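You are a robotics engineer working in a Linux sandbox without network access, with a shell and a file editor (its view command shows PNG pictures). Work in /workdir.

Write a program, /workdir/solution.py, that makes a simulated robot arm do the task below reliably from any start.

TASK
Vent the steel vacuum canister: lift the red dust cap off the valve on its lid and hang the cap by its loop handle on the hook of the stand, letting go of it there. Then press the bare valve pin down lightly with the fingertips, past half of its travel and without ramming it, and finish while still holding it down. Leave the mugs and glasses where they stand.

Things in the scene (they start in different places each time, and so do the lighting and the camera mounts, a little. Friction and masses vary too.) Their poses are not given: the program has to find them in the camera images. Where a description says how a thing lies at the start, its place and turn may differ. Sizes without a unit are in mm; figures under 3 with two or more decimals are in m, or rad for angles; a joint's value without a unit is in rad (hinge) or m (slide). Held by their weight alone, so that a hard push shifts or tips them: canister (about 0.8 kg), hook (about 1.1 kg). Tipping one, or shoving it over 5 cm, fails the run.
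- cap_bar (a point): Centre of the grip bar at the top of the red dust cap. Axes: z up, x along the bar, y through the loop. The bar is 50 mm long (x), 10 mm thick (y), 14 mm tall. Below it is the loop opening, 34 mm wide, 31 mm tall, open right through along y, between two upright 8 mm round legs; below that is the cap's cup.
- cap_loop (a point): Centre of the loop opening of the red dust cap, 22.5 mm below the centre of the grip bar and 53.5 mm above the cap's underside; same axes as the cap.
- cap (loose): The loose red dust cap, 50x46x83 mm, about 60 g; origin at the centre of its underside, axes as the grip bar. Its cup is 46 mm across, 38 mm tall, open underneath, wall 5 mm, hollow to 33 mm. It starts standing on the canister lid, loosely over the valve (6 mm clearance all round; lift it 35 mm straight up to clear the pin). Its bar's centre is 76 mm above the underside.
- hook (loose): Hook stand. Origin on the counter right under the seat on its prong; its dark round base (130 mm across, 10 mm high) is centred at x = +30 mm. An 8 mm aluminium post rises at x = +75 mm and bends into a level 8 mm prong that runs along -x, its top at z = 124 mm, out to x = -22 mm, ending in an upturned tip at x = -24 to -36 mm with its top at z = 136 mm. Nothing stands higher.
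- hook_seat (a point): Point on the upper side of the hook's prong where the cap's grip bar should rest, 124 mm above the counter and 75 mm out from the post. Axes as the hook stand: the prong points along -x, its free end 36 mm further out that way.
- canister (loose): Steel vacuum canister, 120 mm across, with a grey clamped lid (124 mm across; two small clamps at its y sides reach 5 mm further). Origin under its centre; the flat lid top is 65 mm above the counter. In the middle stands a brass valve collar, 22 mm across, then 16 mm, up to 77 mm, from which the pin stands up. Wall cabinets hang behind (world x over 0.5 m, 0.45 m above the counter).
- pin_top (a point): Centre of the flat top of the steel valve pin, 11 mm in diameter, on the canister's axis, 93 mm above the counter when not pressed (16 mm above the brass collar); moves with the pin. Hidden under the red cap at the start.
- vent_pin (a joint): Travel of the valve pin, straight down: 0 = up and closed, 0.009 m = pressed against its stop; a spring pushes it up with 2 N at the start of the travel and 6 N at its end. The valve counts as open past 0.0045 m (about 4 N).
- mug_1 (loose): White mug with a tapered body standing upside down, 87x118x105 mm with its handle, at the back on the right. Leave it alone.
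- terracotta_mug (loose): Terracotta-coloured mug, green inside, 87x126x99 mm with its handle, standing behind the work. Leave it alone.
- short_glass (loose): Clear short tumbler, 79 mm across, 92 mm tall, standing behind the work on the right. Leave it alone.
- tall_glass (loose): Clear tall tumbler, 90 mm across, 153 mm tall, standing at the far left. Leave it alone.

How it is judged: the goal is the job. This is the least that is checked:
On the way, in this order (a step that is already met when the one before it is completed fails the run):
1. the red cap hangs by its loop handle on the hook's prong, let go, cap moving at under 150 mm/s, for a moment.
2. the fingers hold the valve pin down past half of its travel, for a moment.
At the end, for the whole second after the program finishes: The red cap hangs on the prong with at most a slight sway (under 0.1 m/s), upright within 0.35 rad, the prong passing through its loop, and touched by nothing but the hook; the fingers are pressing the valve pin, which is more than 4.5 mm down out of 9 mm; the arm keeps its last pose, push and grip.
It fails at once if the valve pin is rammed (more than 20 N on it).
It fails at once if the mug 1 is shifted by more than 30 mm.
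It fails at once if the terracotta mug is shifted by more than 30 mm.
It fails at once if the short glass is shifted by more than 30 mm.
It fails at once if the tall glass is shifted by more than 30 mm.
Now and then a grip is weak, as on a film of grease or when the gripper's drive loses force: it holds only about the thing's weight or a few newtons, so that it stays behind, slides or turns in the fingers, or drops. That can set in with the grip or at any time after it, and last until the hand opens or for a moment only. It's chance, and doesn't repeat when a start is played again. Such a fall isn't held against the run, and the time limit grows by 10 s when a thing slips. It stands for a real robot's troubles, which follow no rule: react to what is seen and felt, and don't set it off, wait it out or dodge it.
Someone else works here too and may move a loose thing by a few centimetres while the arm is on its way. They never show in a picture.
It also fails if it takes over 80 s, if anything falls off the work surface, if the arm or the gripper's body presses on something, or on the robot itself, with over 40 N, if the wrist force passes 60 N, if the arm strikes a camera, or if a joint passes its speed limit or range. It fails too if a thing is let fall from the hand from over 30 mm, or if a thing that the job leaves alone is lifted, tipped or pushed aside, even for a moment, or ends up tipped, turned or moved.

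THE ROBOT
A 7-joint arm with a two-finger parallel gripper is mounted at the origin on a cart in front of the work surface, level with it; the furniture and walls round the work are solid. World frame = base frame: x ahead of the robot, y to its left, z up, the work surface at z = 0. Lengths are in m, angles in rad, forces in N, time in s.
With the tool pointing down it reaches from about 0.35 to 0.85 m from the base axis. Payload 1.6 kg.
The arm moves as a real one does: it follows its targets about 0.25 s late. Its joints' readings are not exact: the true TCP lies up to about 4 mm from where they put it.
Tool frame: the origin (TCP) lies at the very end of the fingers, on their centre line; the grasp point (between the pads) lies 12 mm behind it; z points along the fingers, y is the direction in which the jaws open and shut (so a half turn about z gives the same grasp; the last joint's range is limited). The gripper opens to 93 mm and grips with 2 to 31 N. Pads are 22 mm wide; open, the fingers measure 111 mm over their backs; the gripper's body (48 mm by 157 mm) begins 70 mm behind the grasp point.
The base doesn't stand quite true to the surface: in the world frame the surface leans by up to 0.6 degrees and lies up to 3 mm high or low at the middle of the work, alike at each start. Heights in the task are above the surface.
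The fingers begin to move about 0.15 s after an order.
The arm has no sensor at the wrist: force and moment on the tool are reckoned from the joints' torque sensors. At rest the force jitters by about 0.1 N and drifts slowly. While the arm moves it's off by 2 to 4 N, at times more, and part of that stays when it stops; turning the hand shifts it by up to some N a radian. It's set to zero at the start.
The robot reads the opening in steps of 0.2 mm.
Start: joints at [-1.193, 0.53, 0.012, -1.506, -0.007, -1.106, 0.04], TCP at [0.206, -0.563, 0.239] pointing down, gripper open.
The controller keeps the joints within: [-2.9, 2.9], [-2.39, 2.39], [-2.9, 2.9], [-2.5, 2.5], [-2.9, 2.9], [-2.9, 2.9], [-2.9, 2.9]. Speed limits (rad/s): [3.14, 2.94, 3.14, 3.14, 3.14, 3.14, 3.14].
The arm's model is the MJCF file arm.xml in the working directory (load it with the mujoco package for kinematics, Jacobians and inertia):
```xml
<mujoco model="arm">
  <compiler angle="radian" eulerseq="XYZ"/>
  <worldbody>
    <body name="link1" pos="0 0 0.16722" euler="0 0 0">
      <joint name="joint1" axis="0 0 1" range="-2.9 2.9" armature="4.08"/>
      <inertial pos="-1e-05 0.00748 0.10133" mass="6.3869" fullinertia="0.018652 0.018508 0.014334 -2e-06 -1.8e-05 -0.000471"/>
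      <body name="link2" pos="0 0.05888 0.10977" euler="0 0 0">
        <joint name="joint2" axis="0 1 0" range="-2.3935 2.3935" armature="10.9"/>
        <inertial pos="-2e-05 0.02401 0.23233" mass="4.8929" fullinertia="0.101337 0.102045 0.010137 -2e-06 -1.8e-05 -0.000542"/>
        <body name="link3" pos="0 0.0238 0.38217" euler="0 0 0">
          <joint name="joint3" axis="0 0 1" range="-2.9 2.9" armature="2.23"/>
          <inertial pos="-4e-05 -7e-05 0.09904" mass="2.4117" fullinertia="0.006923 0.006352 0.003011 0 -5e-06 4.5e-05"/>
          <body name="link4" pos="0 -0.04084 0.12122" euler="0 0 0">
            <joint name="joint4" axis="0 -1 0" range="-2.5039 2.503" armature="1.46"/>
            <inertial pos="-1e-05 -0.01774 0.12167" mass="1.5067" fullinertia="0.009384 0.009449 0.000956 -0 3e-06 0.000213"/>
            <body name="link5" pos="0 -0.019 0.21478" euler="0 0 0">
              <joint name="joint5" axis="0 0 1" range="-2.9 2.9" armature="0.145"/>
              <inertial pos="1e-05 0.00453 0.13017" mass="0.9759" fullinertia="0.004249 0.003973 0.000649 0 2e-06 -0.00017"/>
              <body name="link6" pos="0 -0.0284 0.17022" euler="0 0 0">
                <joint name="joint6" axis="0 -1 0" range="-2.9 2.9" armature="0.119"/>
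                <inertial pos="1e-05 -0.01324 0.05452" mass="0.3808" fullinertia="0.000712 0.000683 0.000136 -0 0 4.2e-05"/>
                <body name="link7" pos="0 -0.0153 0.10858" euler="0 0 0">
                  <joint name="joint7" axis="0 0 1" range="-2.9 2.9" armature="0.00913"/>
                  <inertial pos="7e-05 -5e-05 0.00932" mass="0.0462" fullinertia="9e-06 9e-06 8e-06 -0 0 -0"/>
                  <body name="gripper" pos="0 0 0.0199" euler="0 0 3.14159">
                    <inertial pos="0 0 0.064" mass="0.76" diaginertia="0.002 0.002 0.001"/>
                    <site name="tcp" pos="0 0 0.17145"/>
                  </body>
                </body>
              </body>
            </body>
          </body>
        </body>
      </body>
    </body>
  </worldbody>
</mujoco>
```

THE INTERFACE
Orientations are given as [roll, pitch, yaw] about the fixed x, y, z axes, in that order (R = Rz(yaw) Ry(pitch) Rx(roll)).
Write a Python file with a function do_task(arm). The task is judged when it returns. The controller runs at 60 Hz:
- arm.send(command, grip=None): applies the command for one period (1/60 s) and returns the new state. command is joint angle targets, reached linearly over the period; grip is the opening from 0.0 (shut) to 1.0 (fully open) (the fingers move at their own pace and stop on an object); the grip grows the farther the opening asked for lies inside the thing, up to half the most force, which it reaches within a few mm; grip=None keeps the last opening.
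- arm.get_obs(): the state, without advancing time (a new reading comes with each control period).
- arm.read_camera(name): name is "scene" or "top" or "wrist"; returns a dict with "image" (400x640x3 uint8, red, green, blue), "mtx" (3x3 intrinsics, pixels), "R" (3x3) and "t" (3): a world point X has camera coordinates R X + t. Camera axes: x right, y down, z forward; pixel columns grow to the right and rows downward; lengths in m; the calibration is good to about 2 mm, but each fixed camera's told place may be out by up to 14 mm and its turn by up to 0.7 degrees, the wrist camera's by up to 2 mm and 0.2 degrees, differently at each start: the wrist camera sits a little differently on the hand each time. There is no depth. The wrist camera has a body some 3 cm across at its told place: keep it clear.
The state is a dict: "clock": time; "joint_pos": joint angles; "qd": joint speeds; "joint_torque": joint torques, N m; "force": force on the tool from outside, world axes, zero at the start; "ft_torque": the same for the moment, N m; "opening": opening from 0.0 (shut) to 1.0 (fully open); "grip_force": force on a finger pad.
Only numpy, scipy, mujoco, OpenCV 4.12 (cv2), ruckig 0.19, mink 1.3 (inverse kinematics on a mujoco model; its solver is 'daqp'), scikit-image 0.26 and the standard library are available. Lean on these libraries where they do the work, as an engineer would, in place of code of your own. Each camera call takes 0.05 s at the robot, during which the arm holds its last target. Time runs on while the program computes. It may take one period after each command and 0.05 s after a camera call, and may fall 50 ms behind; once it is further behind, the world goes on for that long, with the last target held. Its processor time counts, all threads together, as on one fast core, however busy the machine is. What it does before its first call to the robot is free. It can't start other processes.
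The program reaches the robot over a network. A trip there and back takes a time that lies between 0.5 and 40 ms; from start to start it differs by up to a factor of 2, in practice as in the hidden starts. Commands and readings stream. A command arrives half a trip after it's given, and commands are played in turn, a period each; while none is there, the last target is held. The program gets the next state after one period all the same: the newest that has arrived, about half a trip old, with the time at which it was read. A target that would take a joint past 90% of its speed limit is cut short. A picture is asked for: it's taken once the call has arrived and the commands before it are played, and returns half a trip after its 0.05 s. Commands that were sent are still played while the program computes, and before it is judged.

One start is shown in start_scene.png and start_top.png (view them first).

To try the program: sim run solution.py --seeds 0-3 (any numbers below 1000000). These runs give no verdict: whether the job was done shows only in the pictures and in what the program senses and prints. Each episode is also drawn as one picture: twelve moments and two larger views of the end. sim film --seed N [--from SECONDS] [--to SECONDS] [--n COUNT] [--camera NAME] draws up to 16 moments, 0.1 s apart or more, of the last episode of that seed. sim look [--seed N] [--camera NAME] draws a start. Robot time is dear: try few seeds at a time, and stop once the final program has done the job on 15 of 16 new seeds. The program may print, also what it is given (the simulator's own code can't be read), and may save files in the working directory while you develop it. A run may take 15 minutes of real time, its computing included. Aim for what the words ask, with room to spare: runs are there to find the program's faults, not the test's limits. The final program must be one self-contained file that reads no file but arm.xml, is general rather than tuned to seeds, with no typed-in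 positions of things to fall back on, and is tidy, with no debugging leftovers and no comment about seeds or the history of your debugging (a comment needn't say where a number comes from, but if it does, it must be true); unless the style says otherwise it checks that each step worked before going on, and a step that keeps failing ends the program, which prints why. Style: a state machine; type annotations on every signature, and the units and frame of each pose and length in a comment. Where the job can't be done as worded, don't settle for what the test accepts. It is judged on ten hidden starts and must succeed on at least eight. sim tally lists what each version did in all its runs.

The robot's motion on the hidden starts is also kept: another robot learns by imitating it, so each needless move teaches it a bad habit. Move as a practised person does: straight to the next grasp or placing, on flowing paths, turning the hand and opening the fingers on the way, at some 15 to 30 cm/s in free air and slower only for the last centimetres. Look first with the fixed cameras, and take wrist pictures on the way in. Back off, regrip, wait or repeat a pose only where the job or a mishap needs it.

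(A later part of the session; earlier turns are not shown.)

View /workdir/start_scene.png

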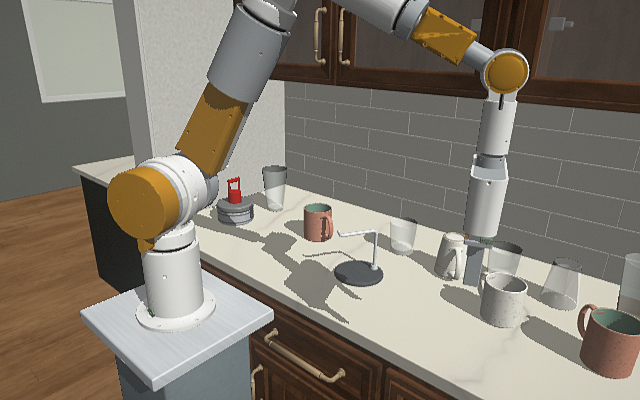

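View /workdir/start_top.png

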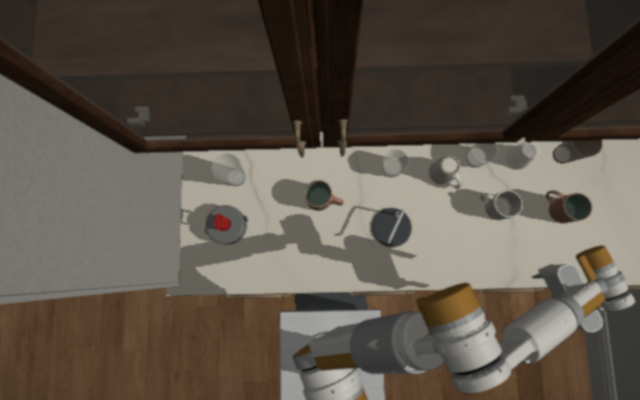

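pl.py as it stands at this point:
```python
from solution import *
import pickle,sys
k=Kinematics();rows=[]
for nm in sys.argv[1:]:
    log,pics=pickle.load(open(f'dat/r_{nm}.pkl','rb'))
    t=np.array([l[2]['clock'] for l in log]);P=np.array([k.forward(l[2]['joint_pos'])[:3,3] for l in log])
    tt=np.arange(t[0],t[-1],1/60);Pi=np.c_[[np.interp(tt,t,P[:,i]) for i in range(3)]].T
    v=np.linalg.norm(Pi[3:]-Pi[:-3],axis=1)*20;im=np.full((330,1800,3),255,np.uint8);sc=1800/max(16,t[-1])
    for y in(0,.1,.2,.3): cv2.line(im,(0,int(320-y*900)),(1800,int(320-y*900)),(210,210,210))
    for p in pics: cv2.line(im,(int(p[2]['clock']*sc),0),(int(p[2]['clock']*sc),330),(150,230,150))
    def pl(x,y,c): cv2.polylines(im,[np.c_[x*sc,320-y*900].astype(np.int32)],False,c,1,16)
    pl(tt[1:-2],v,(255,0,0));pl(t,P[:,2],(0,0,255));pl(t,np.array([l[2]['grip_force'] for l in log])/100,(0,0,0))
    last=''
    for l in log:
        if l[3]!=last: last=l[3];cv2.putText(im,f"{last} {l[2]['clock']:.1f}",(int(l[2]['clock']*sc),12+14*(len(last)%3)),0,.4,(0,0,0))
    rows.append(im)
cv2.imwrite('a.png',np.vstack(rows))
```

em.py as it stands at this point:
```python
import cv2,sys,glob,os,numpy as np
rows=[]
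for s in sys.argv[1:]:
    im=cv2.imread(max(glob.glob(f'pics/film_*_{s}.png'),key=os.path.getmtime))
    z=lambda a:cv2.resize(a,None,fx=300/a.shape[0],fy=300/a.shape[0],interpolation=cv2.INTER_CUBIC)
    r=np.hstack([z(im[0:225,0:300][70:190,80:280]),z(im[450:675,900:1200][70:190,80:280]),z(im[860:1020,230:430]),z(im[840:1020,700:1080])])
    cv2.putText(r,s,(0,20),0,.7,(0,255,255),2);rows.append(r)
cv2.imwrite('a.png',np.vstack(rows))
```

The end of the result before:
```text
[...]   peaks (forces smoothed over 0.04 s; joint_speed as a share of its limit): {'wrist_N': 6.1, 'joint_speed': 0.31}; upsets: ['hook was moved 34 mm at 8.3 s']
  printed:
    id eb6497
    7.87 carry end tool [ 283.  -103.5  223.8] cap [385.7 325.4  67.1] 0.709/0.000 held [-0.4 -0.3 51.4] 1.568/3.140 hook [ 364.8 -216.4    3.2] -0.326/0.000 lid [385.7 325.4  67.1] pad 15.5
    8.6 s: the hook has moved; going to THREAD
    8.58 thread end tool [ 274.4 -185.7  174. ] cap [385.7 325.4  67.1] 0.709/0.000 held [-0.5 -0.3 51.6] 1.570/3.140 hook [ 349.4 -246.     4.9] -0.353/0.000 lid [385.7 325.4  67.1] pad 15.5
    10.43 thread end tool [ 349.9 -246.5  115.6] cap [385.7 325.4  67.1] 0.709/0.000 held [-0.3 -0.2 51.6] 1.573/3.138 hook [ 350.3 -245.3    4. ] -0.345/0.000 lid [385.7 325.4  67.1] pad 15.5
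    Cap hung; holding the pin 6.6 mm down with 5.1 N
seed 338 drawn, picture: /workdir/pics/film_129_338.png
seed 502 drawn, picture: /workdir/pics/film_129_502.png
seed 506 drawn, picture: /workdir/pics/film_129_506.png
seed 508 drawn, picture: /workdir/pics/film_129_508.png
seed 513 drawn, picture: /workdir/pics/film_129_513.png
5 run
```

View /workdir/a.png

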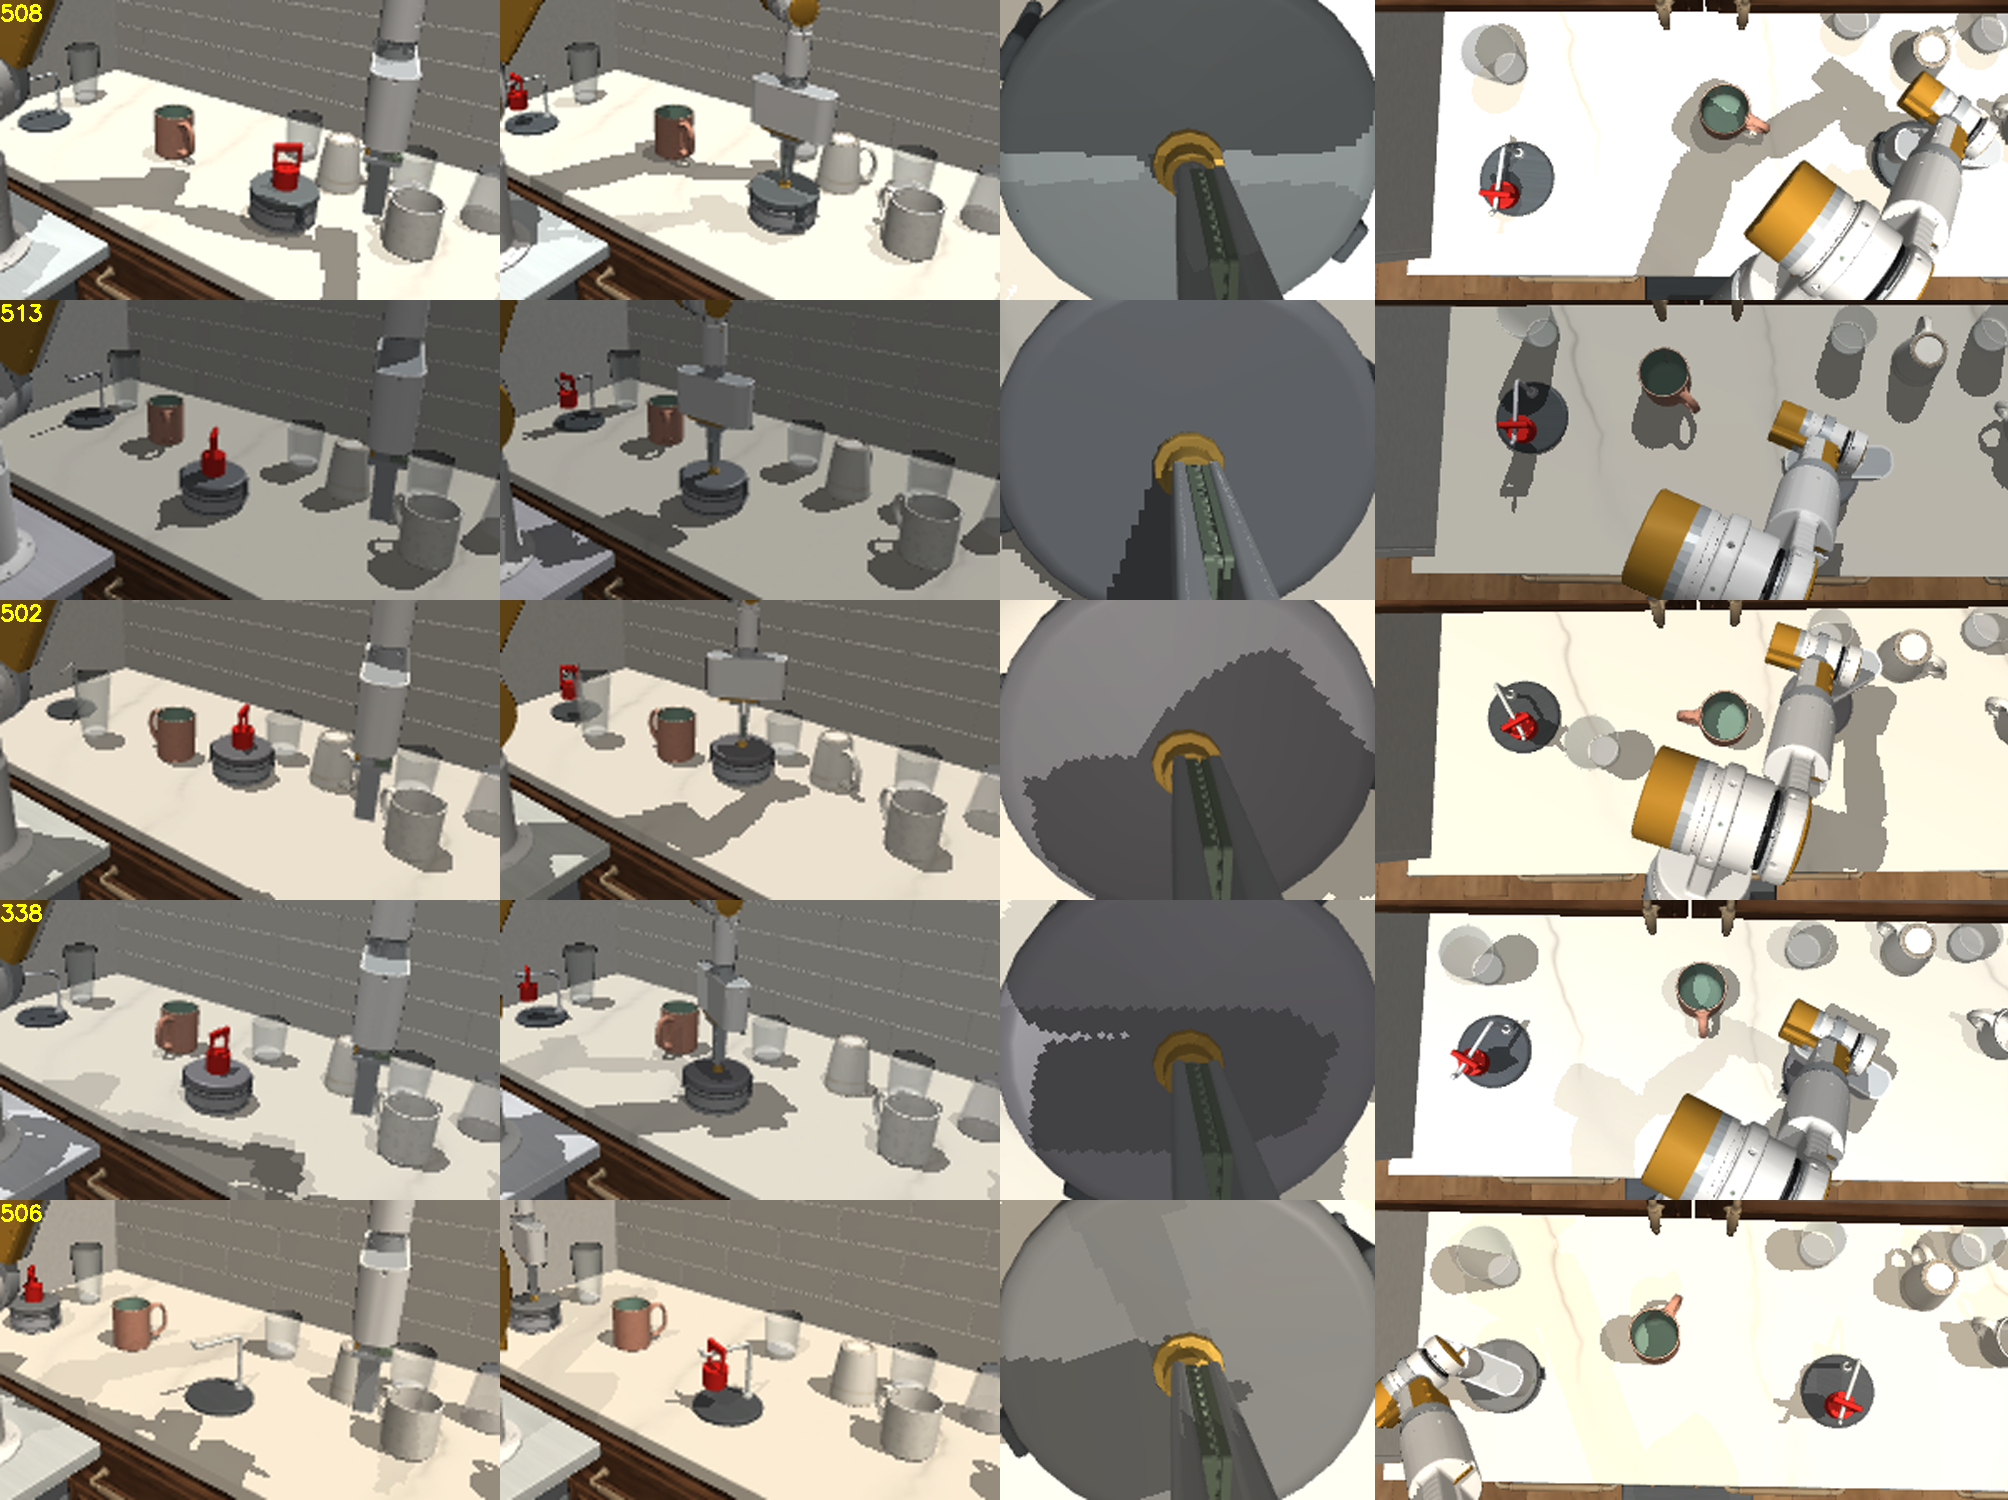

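```bash
cd /workdir && python pl.py bbb17b 4cccff eb6497; cp a.png b0.png; md5sum solution.py; sim run solution.py --seeds 600-603; sim run solution.py --seeds 604-607; python em.py 600 601 602 603; cp a.png a1.png; python em.py 604 605 606 607
```

View /workdir/b0.png

View /workdir/a1.png

View /workdir/a.png

```text
e152fa4766c9daea322c9c6faec8c853  solution.py
seed 600: ran (16.85 s, 0.17 s of it while the program computed)
  peaks (forces smoothed over 0.04 s; joint_speed as a share of its limit): {'wrist_N': 6.97, 'joint_speed': 0.41}
  printed:
    Cap hung; holding the pin 6.6 mm down with 5.1 N
seed 601: ran (16.96 s, 0.09 s of it while the program computed)
  peaks (forces smoothed over 0.04 s; joint_speed as a share of its limit): {'wrist_N': 6.5, 'joint_speed': 0.26}
  printed:
    Cap hung; holding the pin 6.6 mm down with 5.1 N
seed 602: ran (14.22 s, 0.12 s of it while the program computed)
  peaks (forces smoothed over 0.04 s; joint_speed as a share of its limit): {'wrist_N': 7.42, 'joint_speed': 0.3}
  printed:
    Cap hung; holding the pin 6.6 mm down with 5.1 N
seed 603: ran (14.12 s, 0.11 s of it while the program computed)
  peaks (forces smoothed over 0.04 s; joint_speed as a share of its limit): {'wrist_N': 7.32, 'joint_speed': 0.57}
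  printed:
    Cap hung; holding the pin 6.6 mm down with 5.1 N
seed 600 drawn, picture: /workdir/pics/film_133_600.png
seed 601 drawn, picture: /workdir/pics/film_133_601.png
seed 602 drawn, picture: /workdir/pics/film_133_602.png
seed 603 drawn, picture: /workdir/pics/film_133_603.png
4 run
seed 604: ran (16.44 s, 0.24 s of it while the program computed)
  peaks (forces smoothed over 0.04 s; joint_speed as a share of its limit): {'wrist_N': 5.81, 'joint_speed': 0.24}; upsets: ['hook was moved 19 mm at 7.5 s']
  printed:
    8.2 s: the hook has moved; going to THREAD
    Cap hung; holding the pin 6.8 mm down with 5.1 N
seed 605: ran (15.38 s, 0.17 s of it while the program computed)
  peaks (forces smoothed over 0.04 s; joint_speed as a share of its limit): {'wrist_N': 5.9, 'joint_speed': 0.5}
  printed:
    Cap hung; holding the pin 6.6 mm down with 5.1 N
seed 606: ran (15.19 s, 0.16 s of it while the program computed)
  peaks (forces smoothed over 0.04 s; joint_speed as a share of its limit): {'wrist_N': 5.73, 'joint_speed': 0.26}; upsets: ['hook was moved 31 mm at 5.6 s']
  printed:
    Cap hung; holding the pin 6.6 mm down with 5.1 N
seed 607: ran (18.0 s, 0.33 s of it while the program computed)
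  peaks (forces smoothed over 0.04 s; joint_speed as a share of its limit): {'wrist_N': 6.74, 'joint_speed': 0.32}; upsets: ['hook was moved 21 mm at 8.2 s']
  printed:
    8.9 s: the hook has moved; going to THREAD
    Cap hung; holding the pin 6.6 mm down with 5.1 N
seed 604 drawn, picture: /workdir/pics/film_137_604.png
seed 605 drawn, picture: /workdir/pics/film_137_605.png
seed 606 drawn, picture: /workdir/pics/film_137_606.png
seed 607 drawn, picture: /workdir/pics/film_137_607.png
4 run
```

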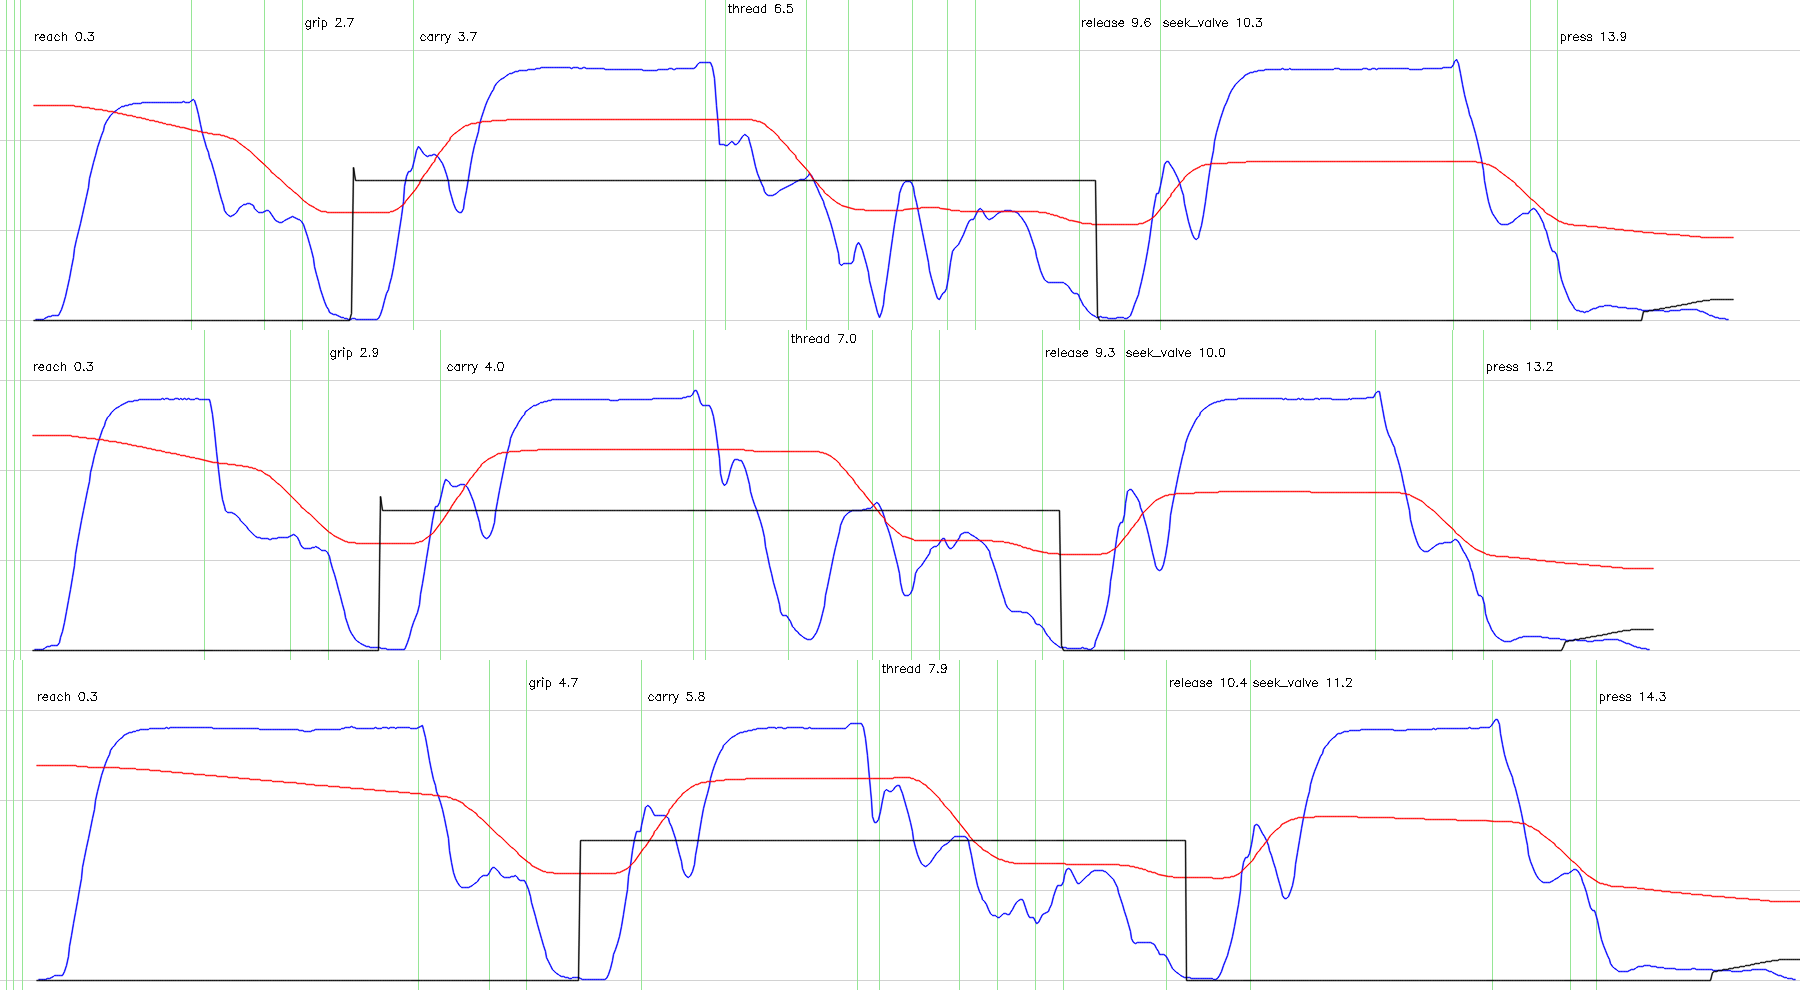

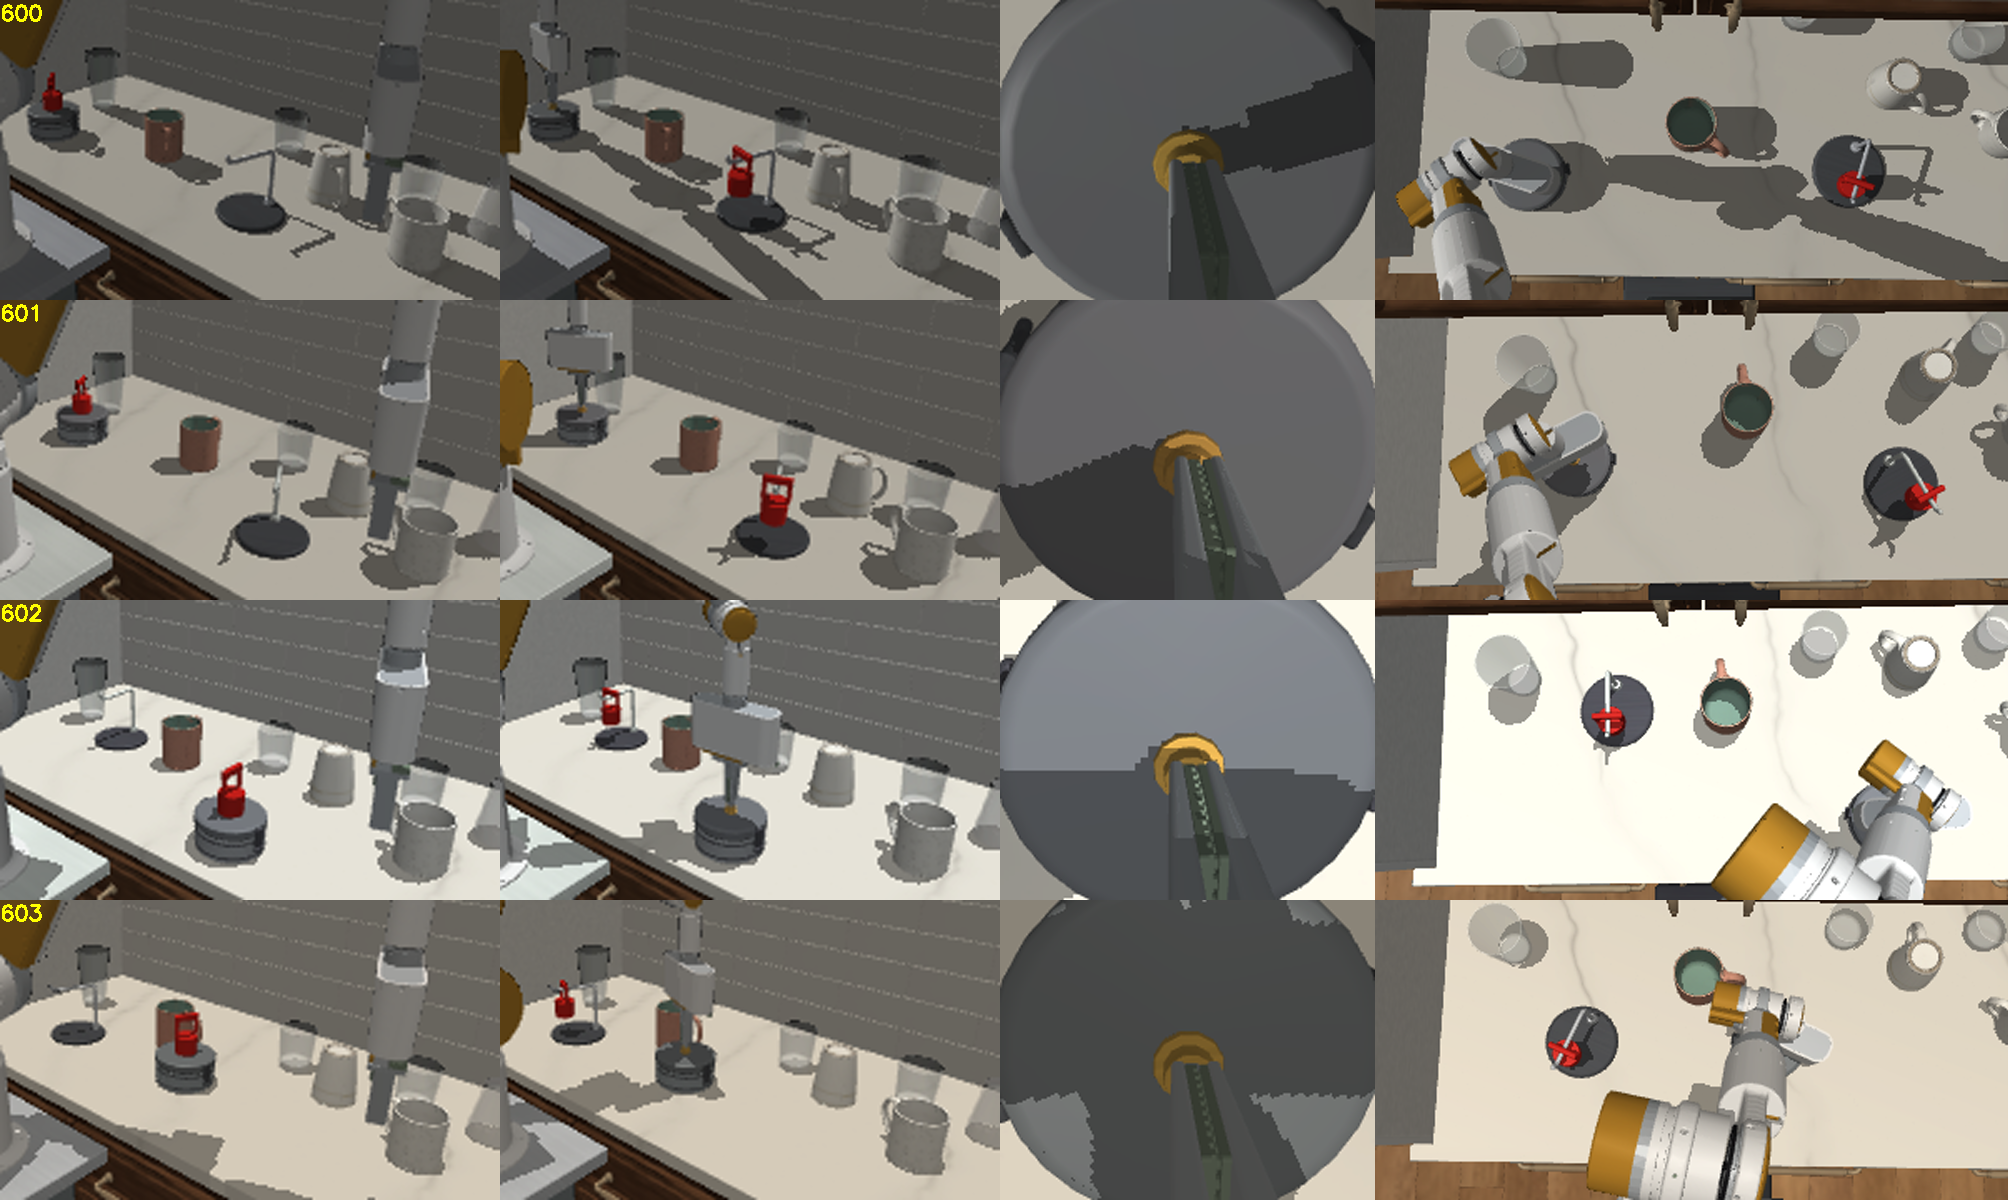

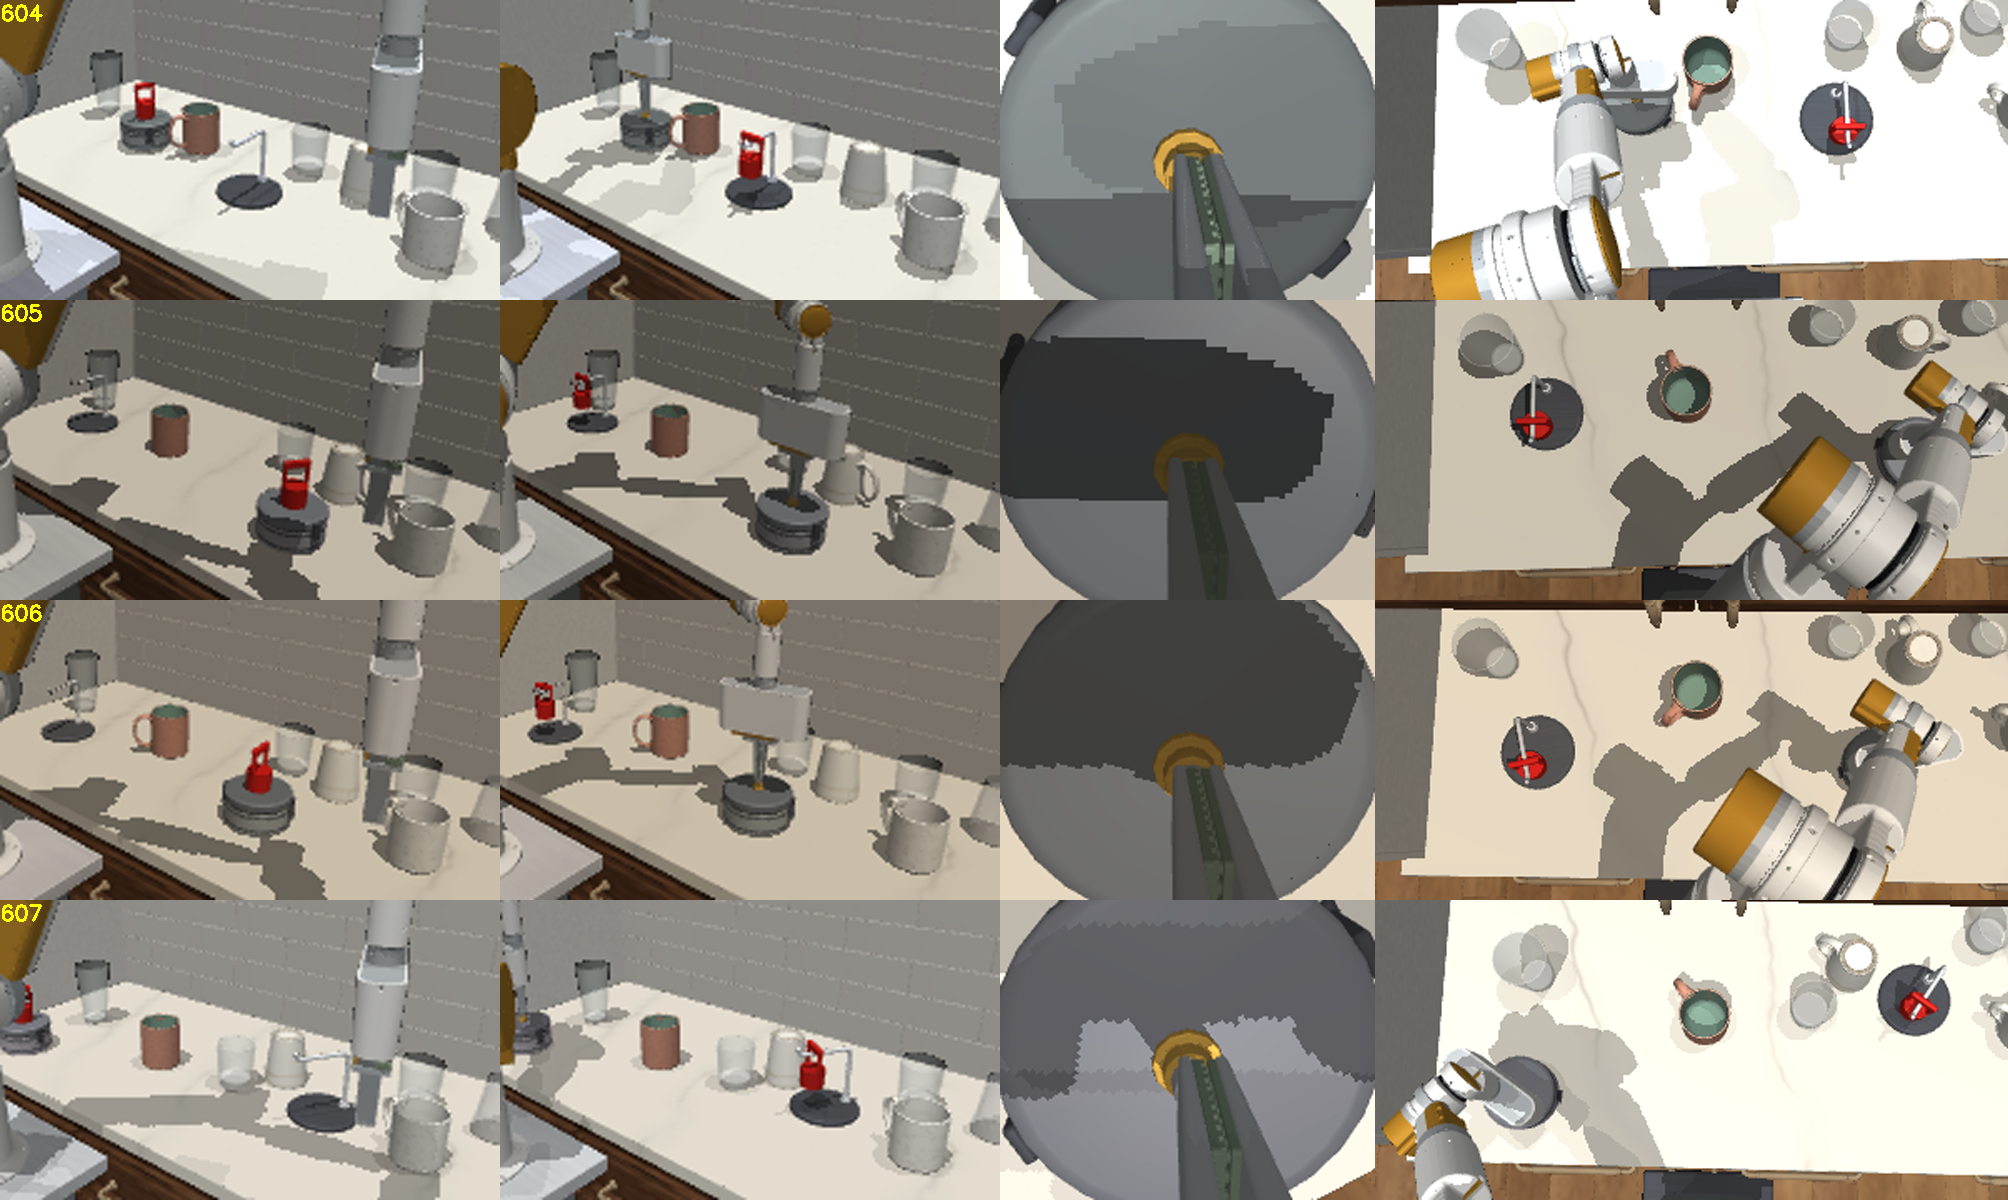

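```bash
cd /workdir && sim run solution.py --seeds 608-611; sim run solution.py --seeds 612-615; python em.py 608 609 610 611; cp a.png a1.png; python em.py 612 613 614 615; md5sum solution.py; sim tally | tail -25
```

View /workdir/a1.png

View /workdir/a.png

```text
seed 608: ran (14.83 s, 0.17 s of it while the program computed)
  peaks (forces smoothed over 0.04 s; joint_speed as a share of its limit): {'wrist_N': 6.27, 'joint_speed': 0.33}; upsets: ['hook was moved 16 mm at 5.8 s']
  printed:
    Cap hung; holding the pin 6.6 mm down with 5.1 N
seed 609: ran (15.92 s, 0.07 s of it while the program computed)
  peaks (forces smoothed over 0.04 s; joint_speed as a share of its limit): {'wrist_N': 5.35, 'joint_speed': 0.24}; upsets: ['hook was moved 28 mm at 1.7 s']
  printed:
    Cap hung; holding the pin 6.6 mm down with 5.1 N
seed 610: ran (16.62 s, 0.1 s of it while the program computed)
  peaks (forces smoothed over 0.04 s; joint_speed as a share of its limit): {'wrist_N': 6.89, 'joint_speed': 0.27}
  printed:
    Cap hung; holding the pin 6.6 mm down with 5.1 N
seed 611: ran (16.77 s, 0.09 s of it while the program computed)
  peaks (forces smoothed over 0.04 s; joint_speed as a share of its limit): {'wrist_N': 4.87, 'joint_speed': 0.28}
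  printed:
    Cap hung; holding the pin 6.6 mm down with 5.0 N
seed 608 drawn, picture: /workdir/pics/film_141_608.png
seed 609 drawn, picture: /workdir/pics/film_141_609.png
seed 610 drawn, picture: /workdir/pics/film_141_610.png
seed 611 drawn, picture: /workdir/pics/film_141_611.png
4 run
seed 612: ran (15.48 s, 0.15 s of it while the program computed)
  peaks (forces smoothed over 0.04 s; joint_speed as a share of its limit): {'wrist_N': 4.78, 'joint_speed': 0.42}
  printed:
    Cap hung; holding the pin 6.6 mm down with 5.0 N
seed 613: ran (16.46 s, 0.14 s of it while the program computed)
  peaks (forces smoothed over 0.04 s; joint_speed as a share of its limit): {'wrist_N': 6.62, 'joint_speed': 0.44}
  printed:
    5.2 s: the cap slips; going to CHECK_GRIP
    Cap hung; holding the pin 6.8 mm down with 5.1 N
seed 614: ran (14.22 s, 0.13 s of it while the program computed)
  peaks (forces smoothed over 0.04 s; joint_speed as a share of its limit): {'wrist_N': 8.3, 'joint_speed': 0.31}
  printed:
    Cap hung; holding the pin 6.6 mm down with 5.1 N
seed 615: ran (17.31 s, 0.13 s of it while the program computed)
  peaks (forces smoothed over 0.04 s; joint_speed as a share of its limit): {'wrist_N': 4.85, 'joint_speed': 0.31}; upsets: ['hook was moved 25 mm at 1.4 s']
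  printed:
    Cap hung; holding the pin 6.6 mm down with 5.1 N
seed 612 drawn, picture: /workdir/pics/film_145_612.png
seed 613 drawn, picture: /workdir/pics/film_145_613.png
seed 614 drawn, picture: /workdir/pics/film_145_614.png
seed 615 drawn, picture: /workdir/pics/film_145_615.png
4 run
e152fa4766c9daea322c9c6faec8c853  solution.py
versions 1-12: 54 runs
version 13, solution.py: 16 runs, on seeds 200-215; peak wrist force 9 N, highest fall 0 mm, largest shift of a thing to be left alone 220 mm
version 14, probe2.py: 15 runs, on seeds 208,305,308,310-311,315,317-319,329-330,338-339,351,353; peak wrist force 0 N, highest fall 0 mm, largest shift of a thing to be left alone 0 mm
version 15, dev.py: 1 runs, on seeds 330; peak wrist force 5 N, highest fall 0 mm, largest shift of a thing to be left alone 0 mm
version 16, dev.py: 4 runs, on seeds 205,208,310,338; peak wrist force 7 N, highest fall 0 mm, largest shift of a thing to be left alone 0 mm
version 17, dev.py: 4 runs, on seeds 205,208,310,330; peak wrist force 7 N, highest fall 128 mm, largest shift of a thing to be left alone 0 mm
version 18, solution.py: 8 runs, on seeds 400-407; peak wrist force 32 N, highest fall 1 mm, largest shift of a thing to be left alone 0 mm
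version 19, dev.py: 2 runs, on seeds 404-405; peak wrist force 32 N, highest fall 0 mm, largest shift of a thing to be left alone 0 mm
version 20, solution.py: 2 runs, on seeds 404-405; peak wrist force 6 N, highest fall 0 mm, largest shift of a thing to be left alone 0 mm
version 21, dev.py: 2 runs, on seeds 404-405; peak wrist force 12 N, highest fall 112 mm, largest shift of a thing to be left alone 0 mm
version 22, solution.py: 16 runs, on seeds 500-515; peak wrist force 31 N, highest fall 3 mm, largest shift of a thing to be left alone 0 mm
version 23, dev.py: 5 runs, on seeds 338,502,506,508,513; peak wrist force 6 N, highest fall 1 mm, largest shift of a thing to be left alone 0 mm
version 24, solution.py as it stands: 16 runs, on seeds 600-615; peak wrist force 8 N, highest fall 0 mm, largest shift of a thing to be left alone 0 mm
```

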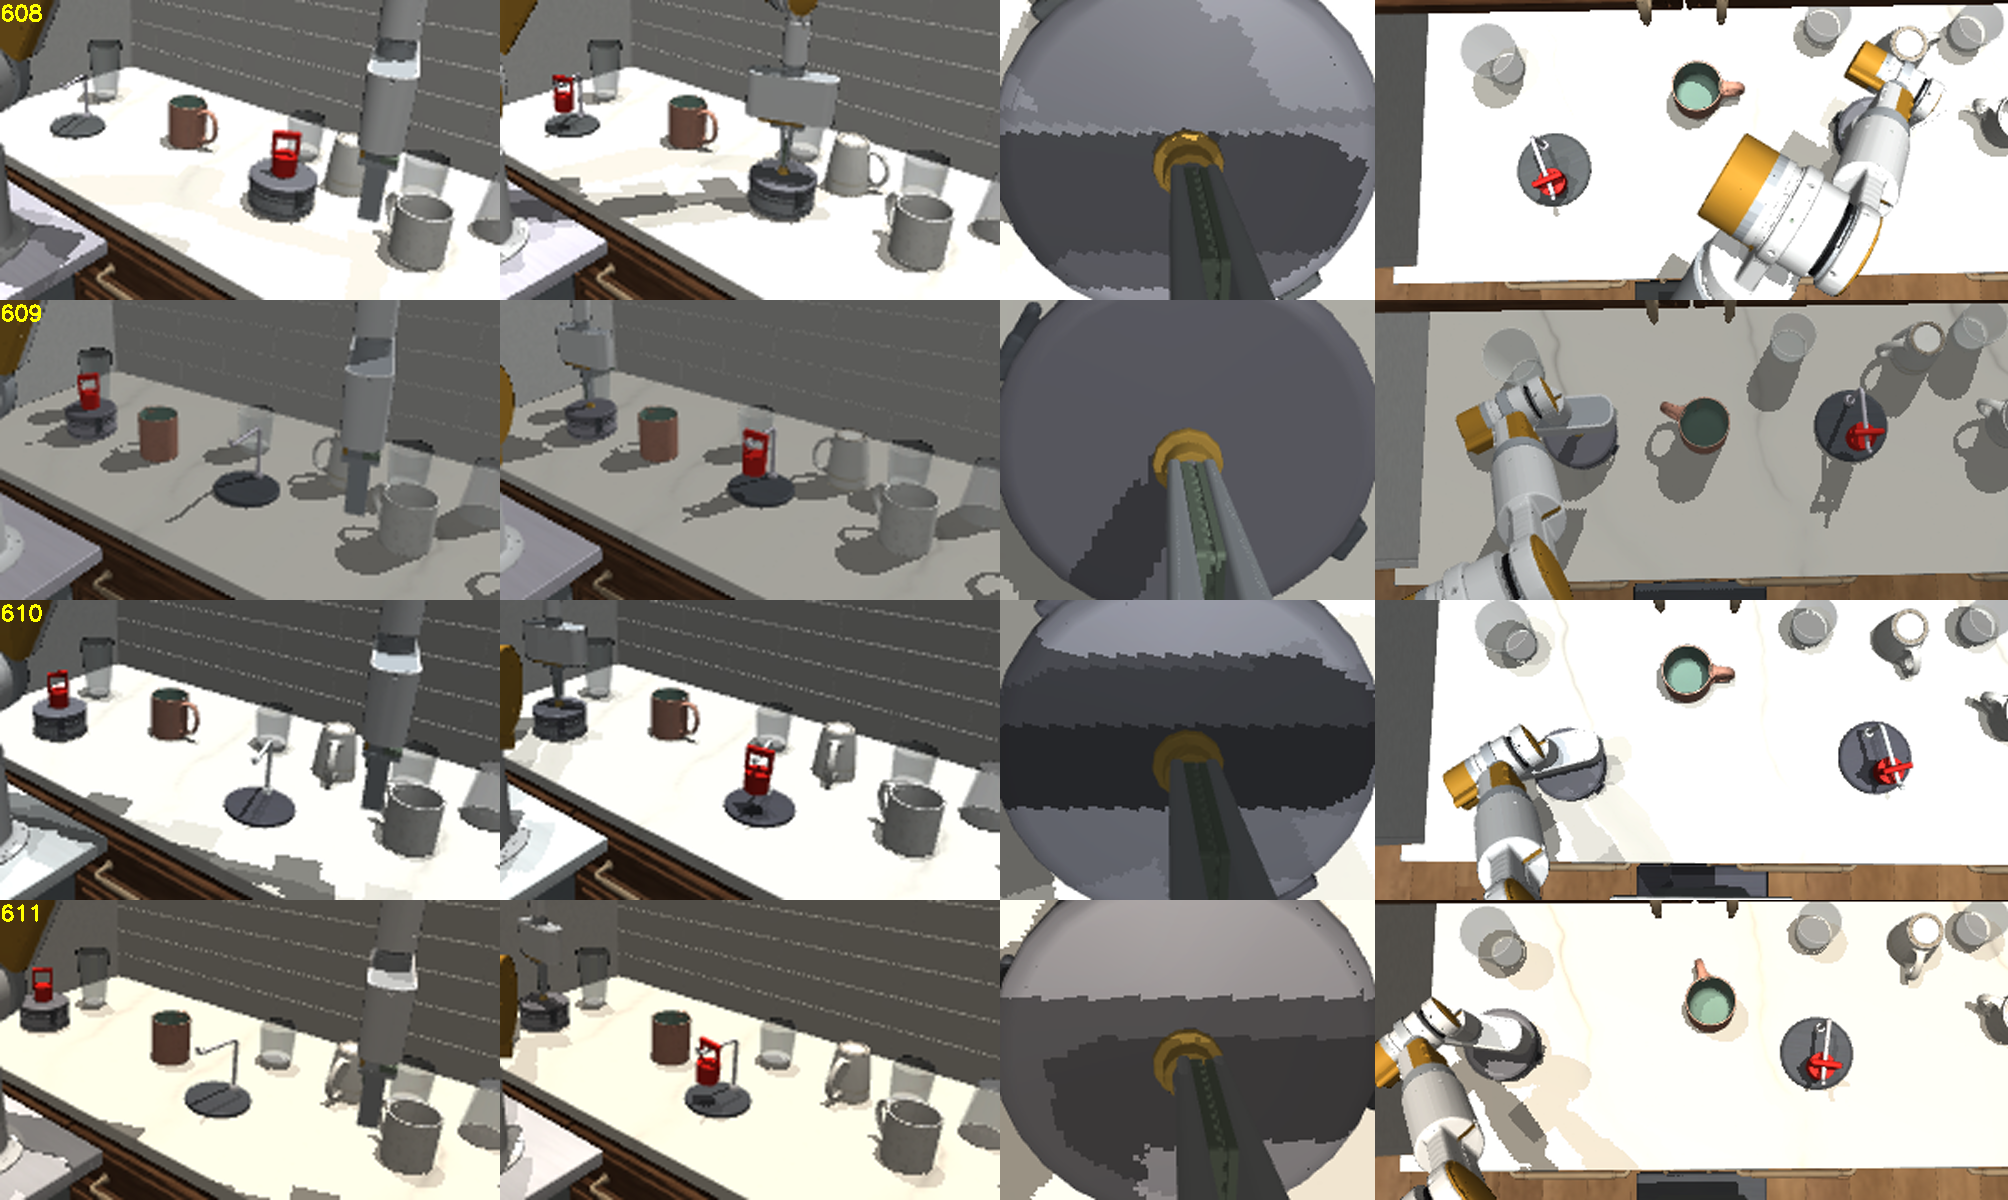

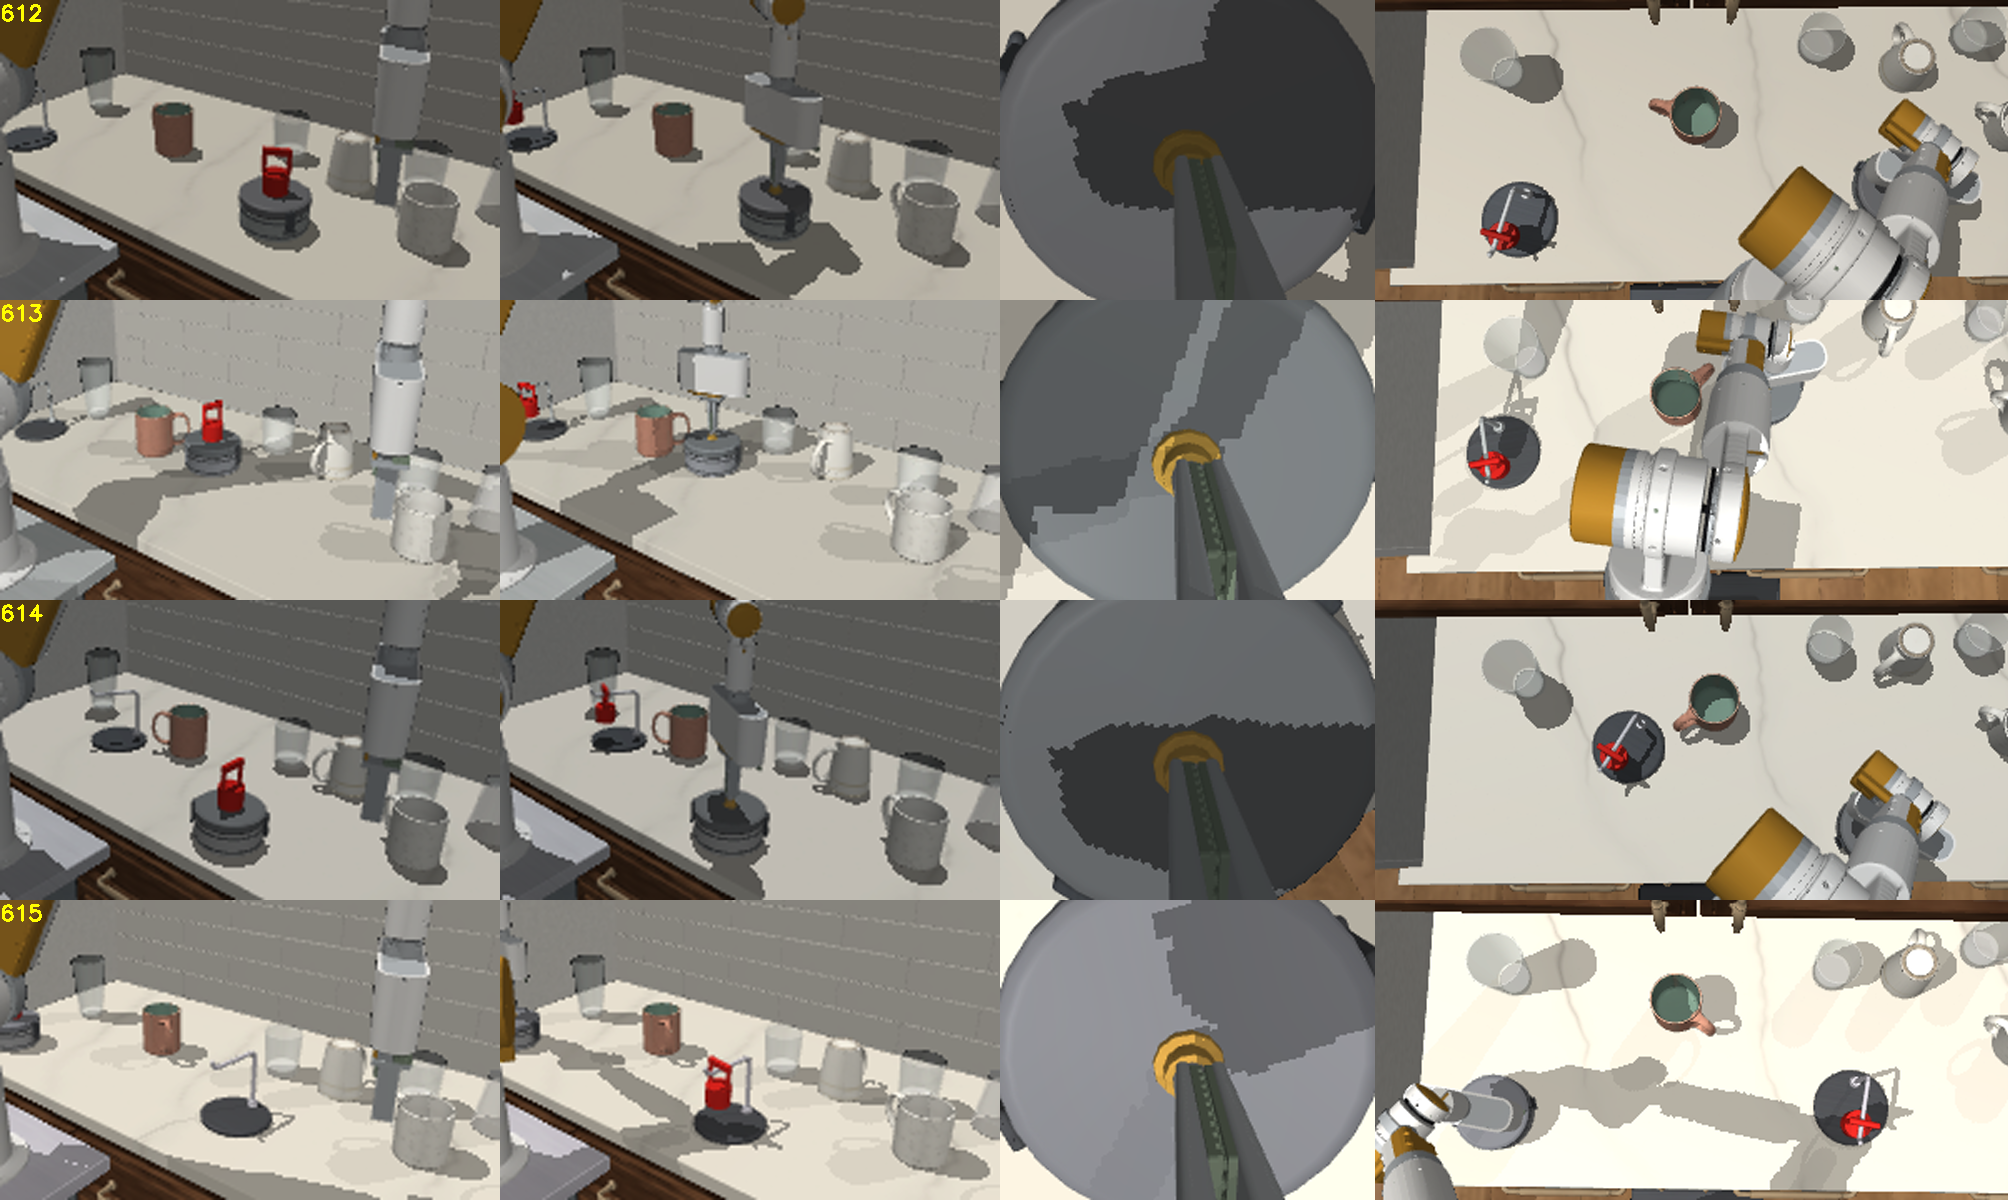

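```bash
cd /workdir && python - <<'E'
import ast,re
s=open('solution.py').read();t=ast.parse(s)
for n in ast.walk(t):
    if isinstance(n,ast.FunctionDef):
        if n.returns is None or any(a.annotation is None and a.arg!='self' for a in n.args.args): print('unannotated',n.name)
        if len(re.findall(r'\b'+n.name+r'\b',s,re.I))<2: print('single use',n.name)
for n in set(re.findall(r'\b[A-Z][A-Z_]{2,}\b',s)):
    if len(re.findall(r'\b'+n+r'\b',s))<2: print('unused',n)
print(len(s.splitlines()),'lines')
E
grep -niE "seed|debug|todo|pickle" solution.py; md5sum solution.py
```

```text
single use do_task
unused MORPH_CLOSE
unused MORPH_OPEN
unused INTER_LINEAR
unused CC_STAT_AREA
unused XYZ
unused BORDER_CONSTANT
1368 lines
e152fa4766c9daea322c9c6faec8c853  solution.py
```

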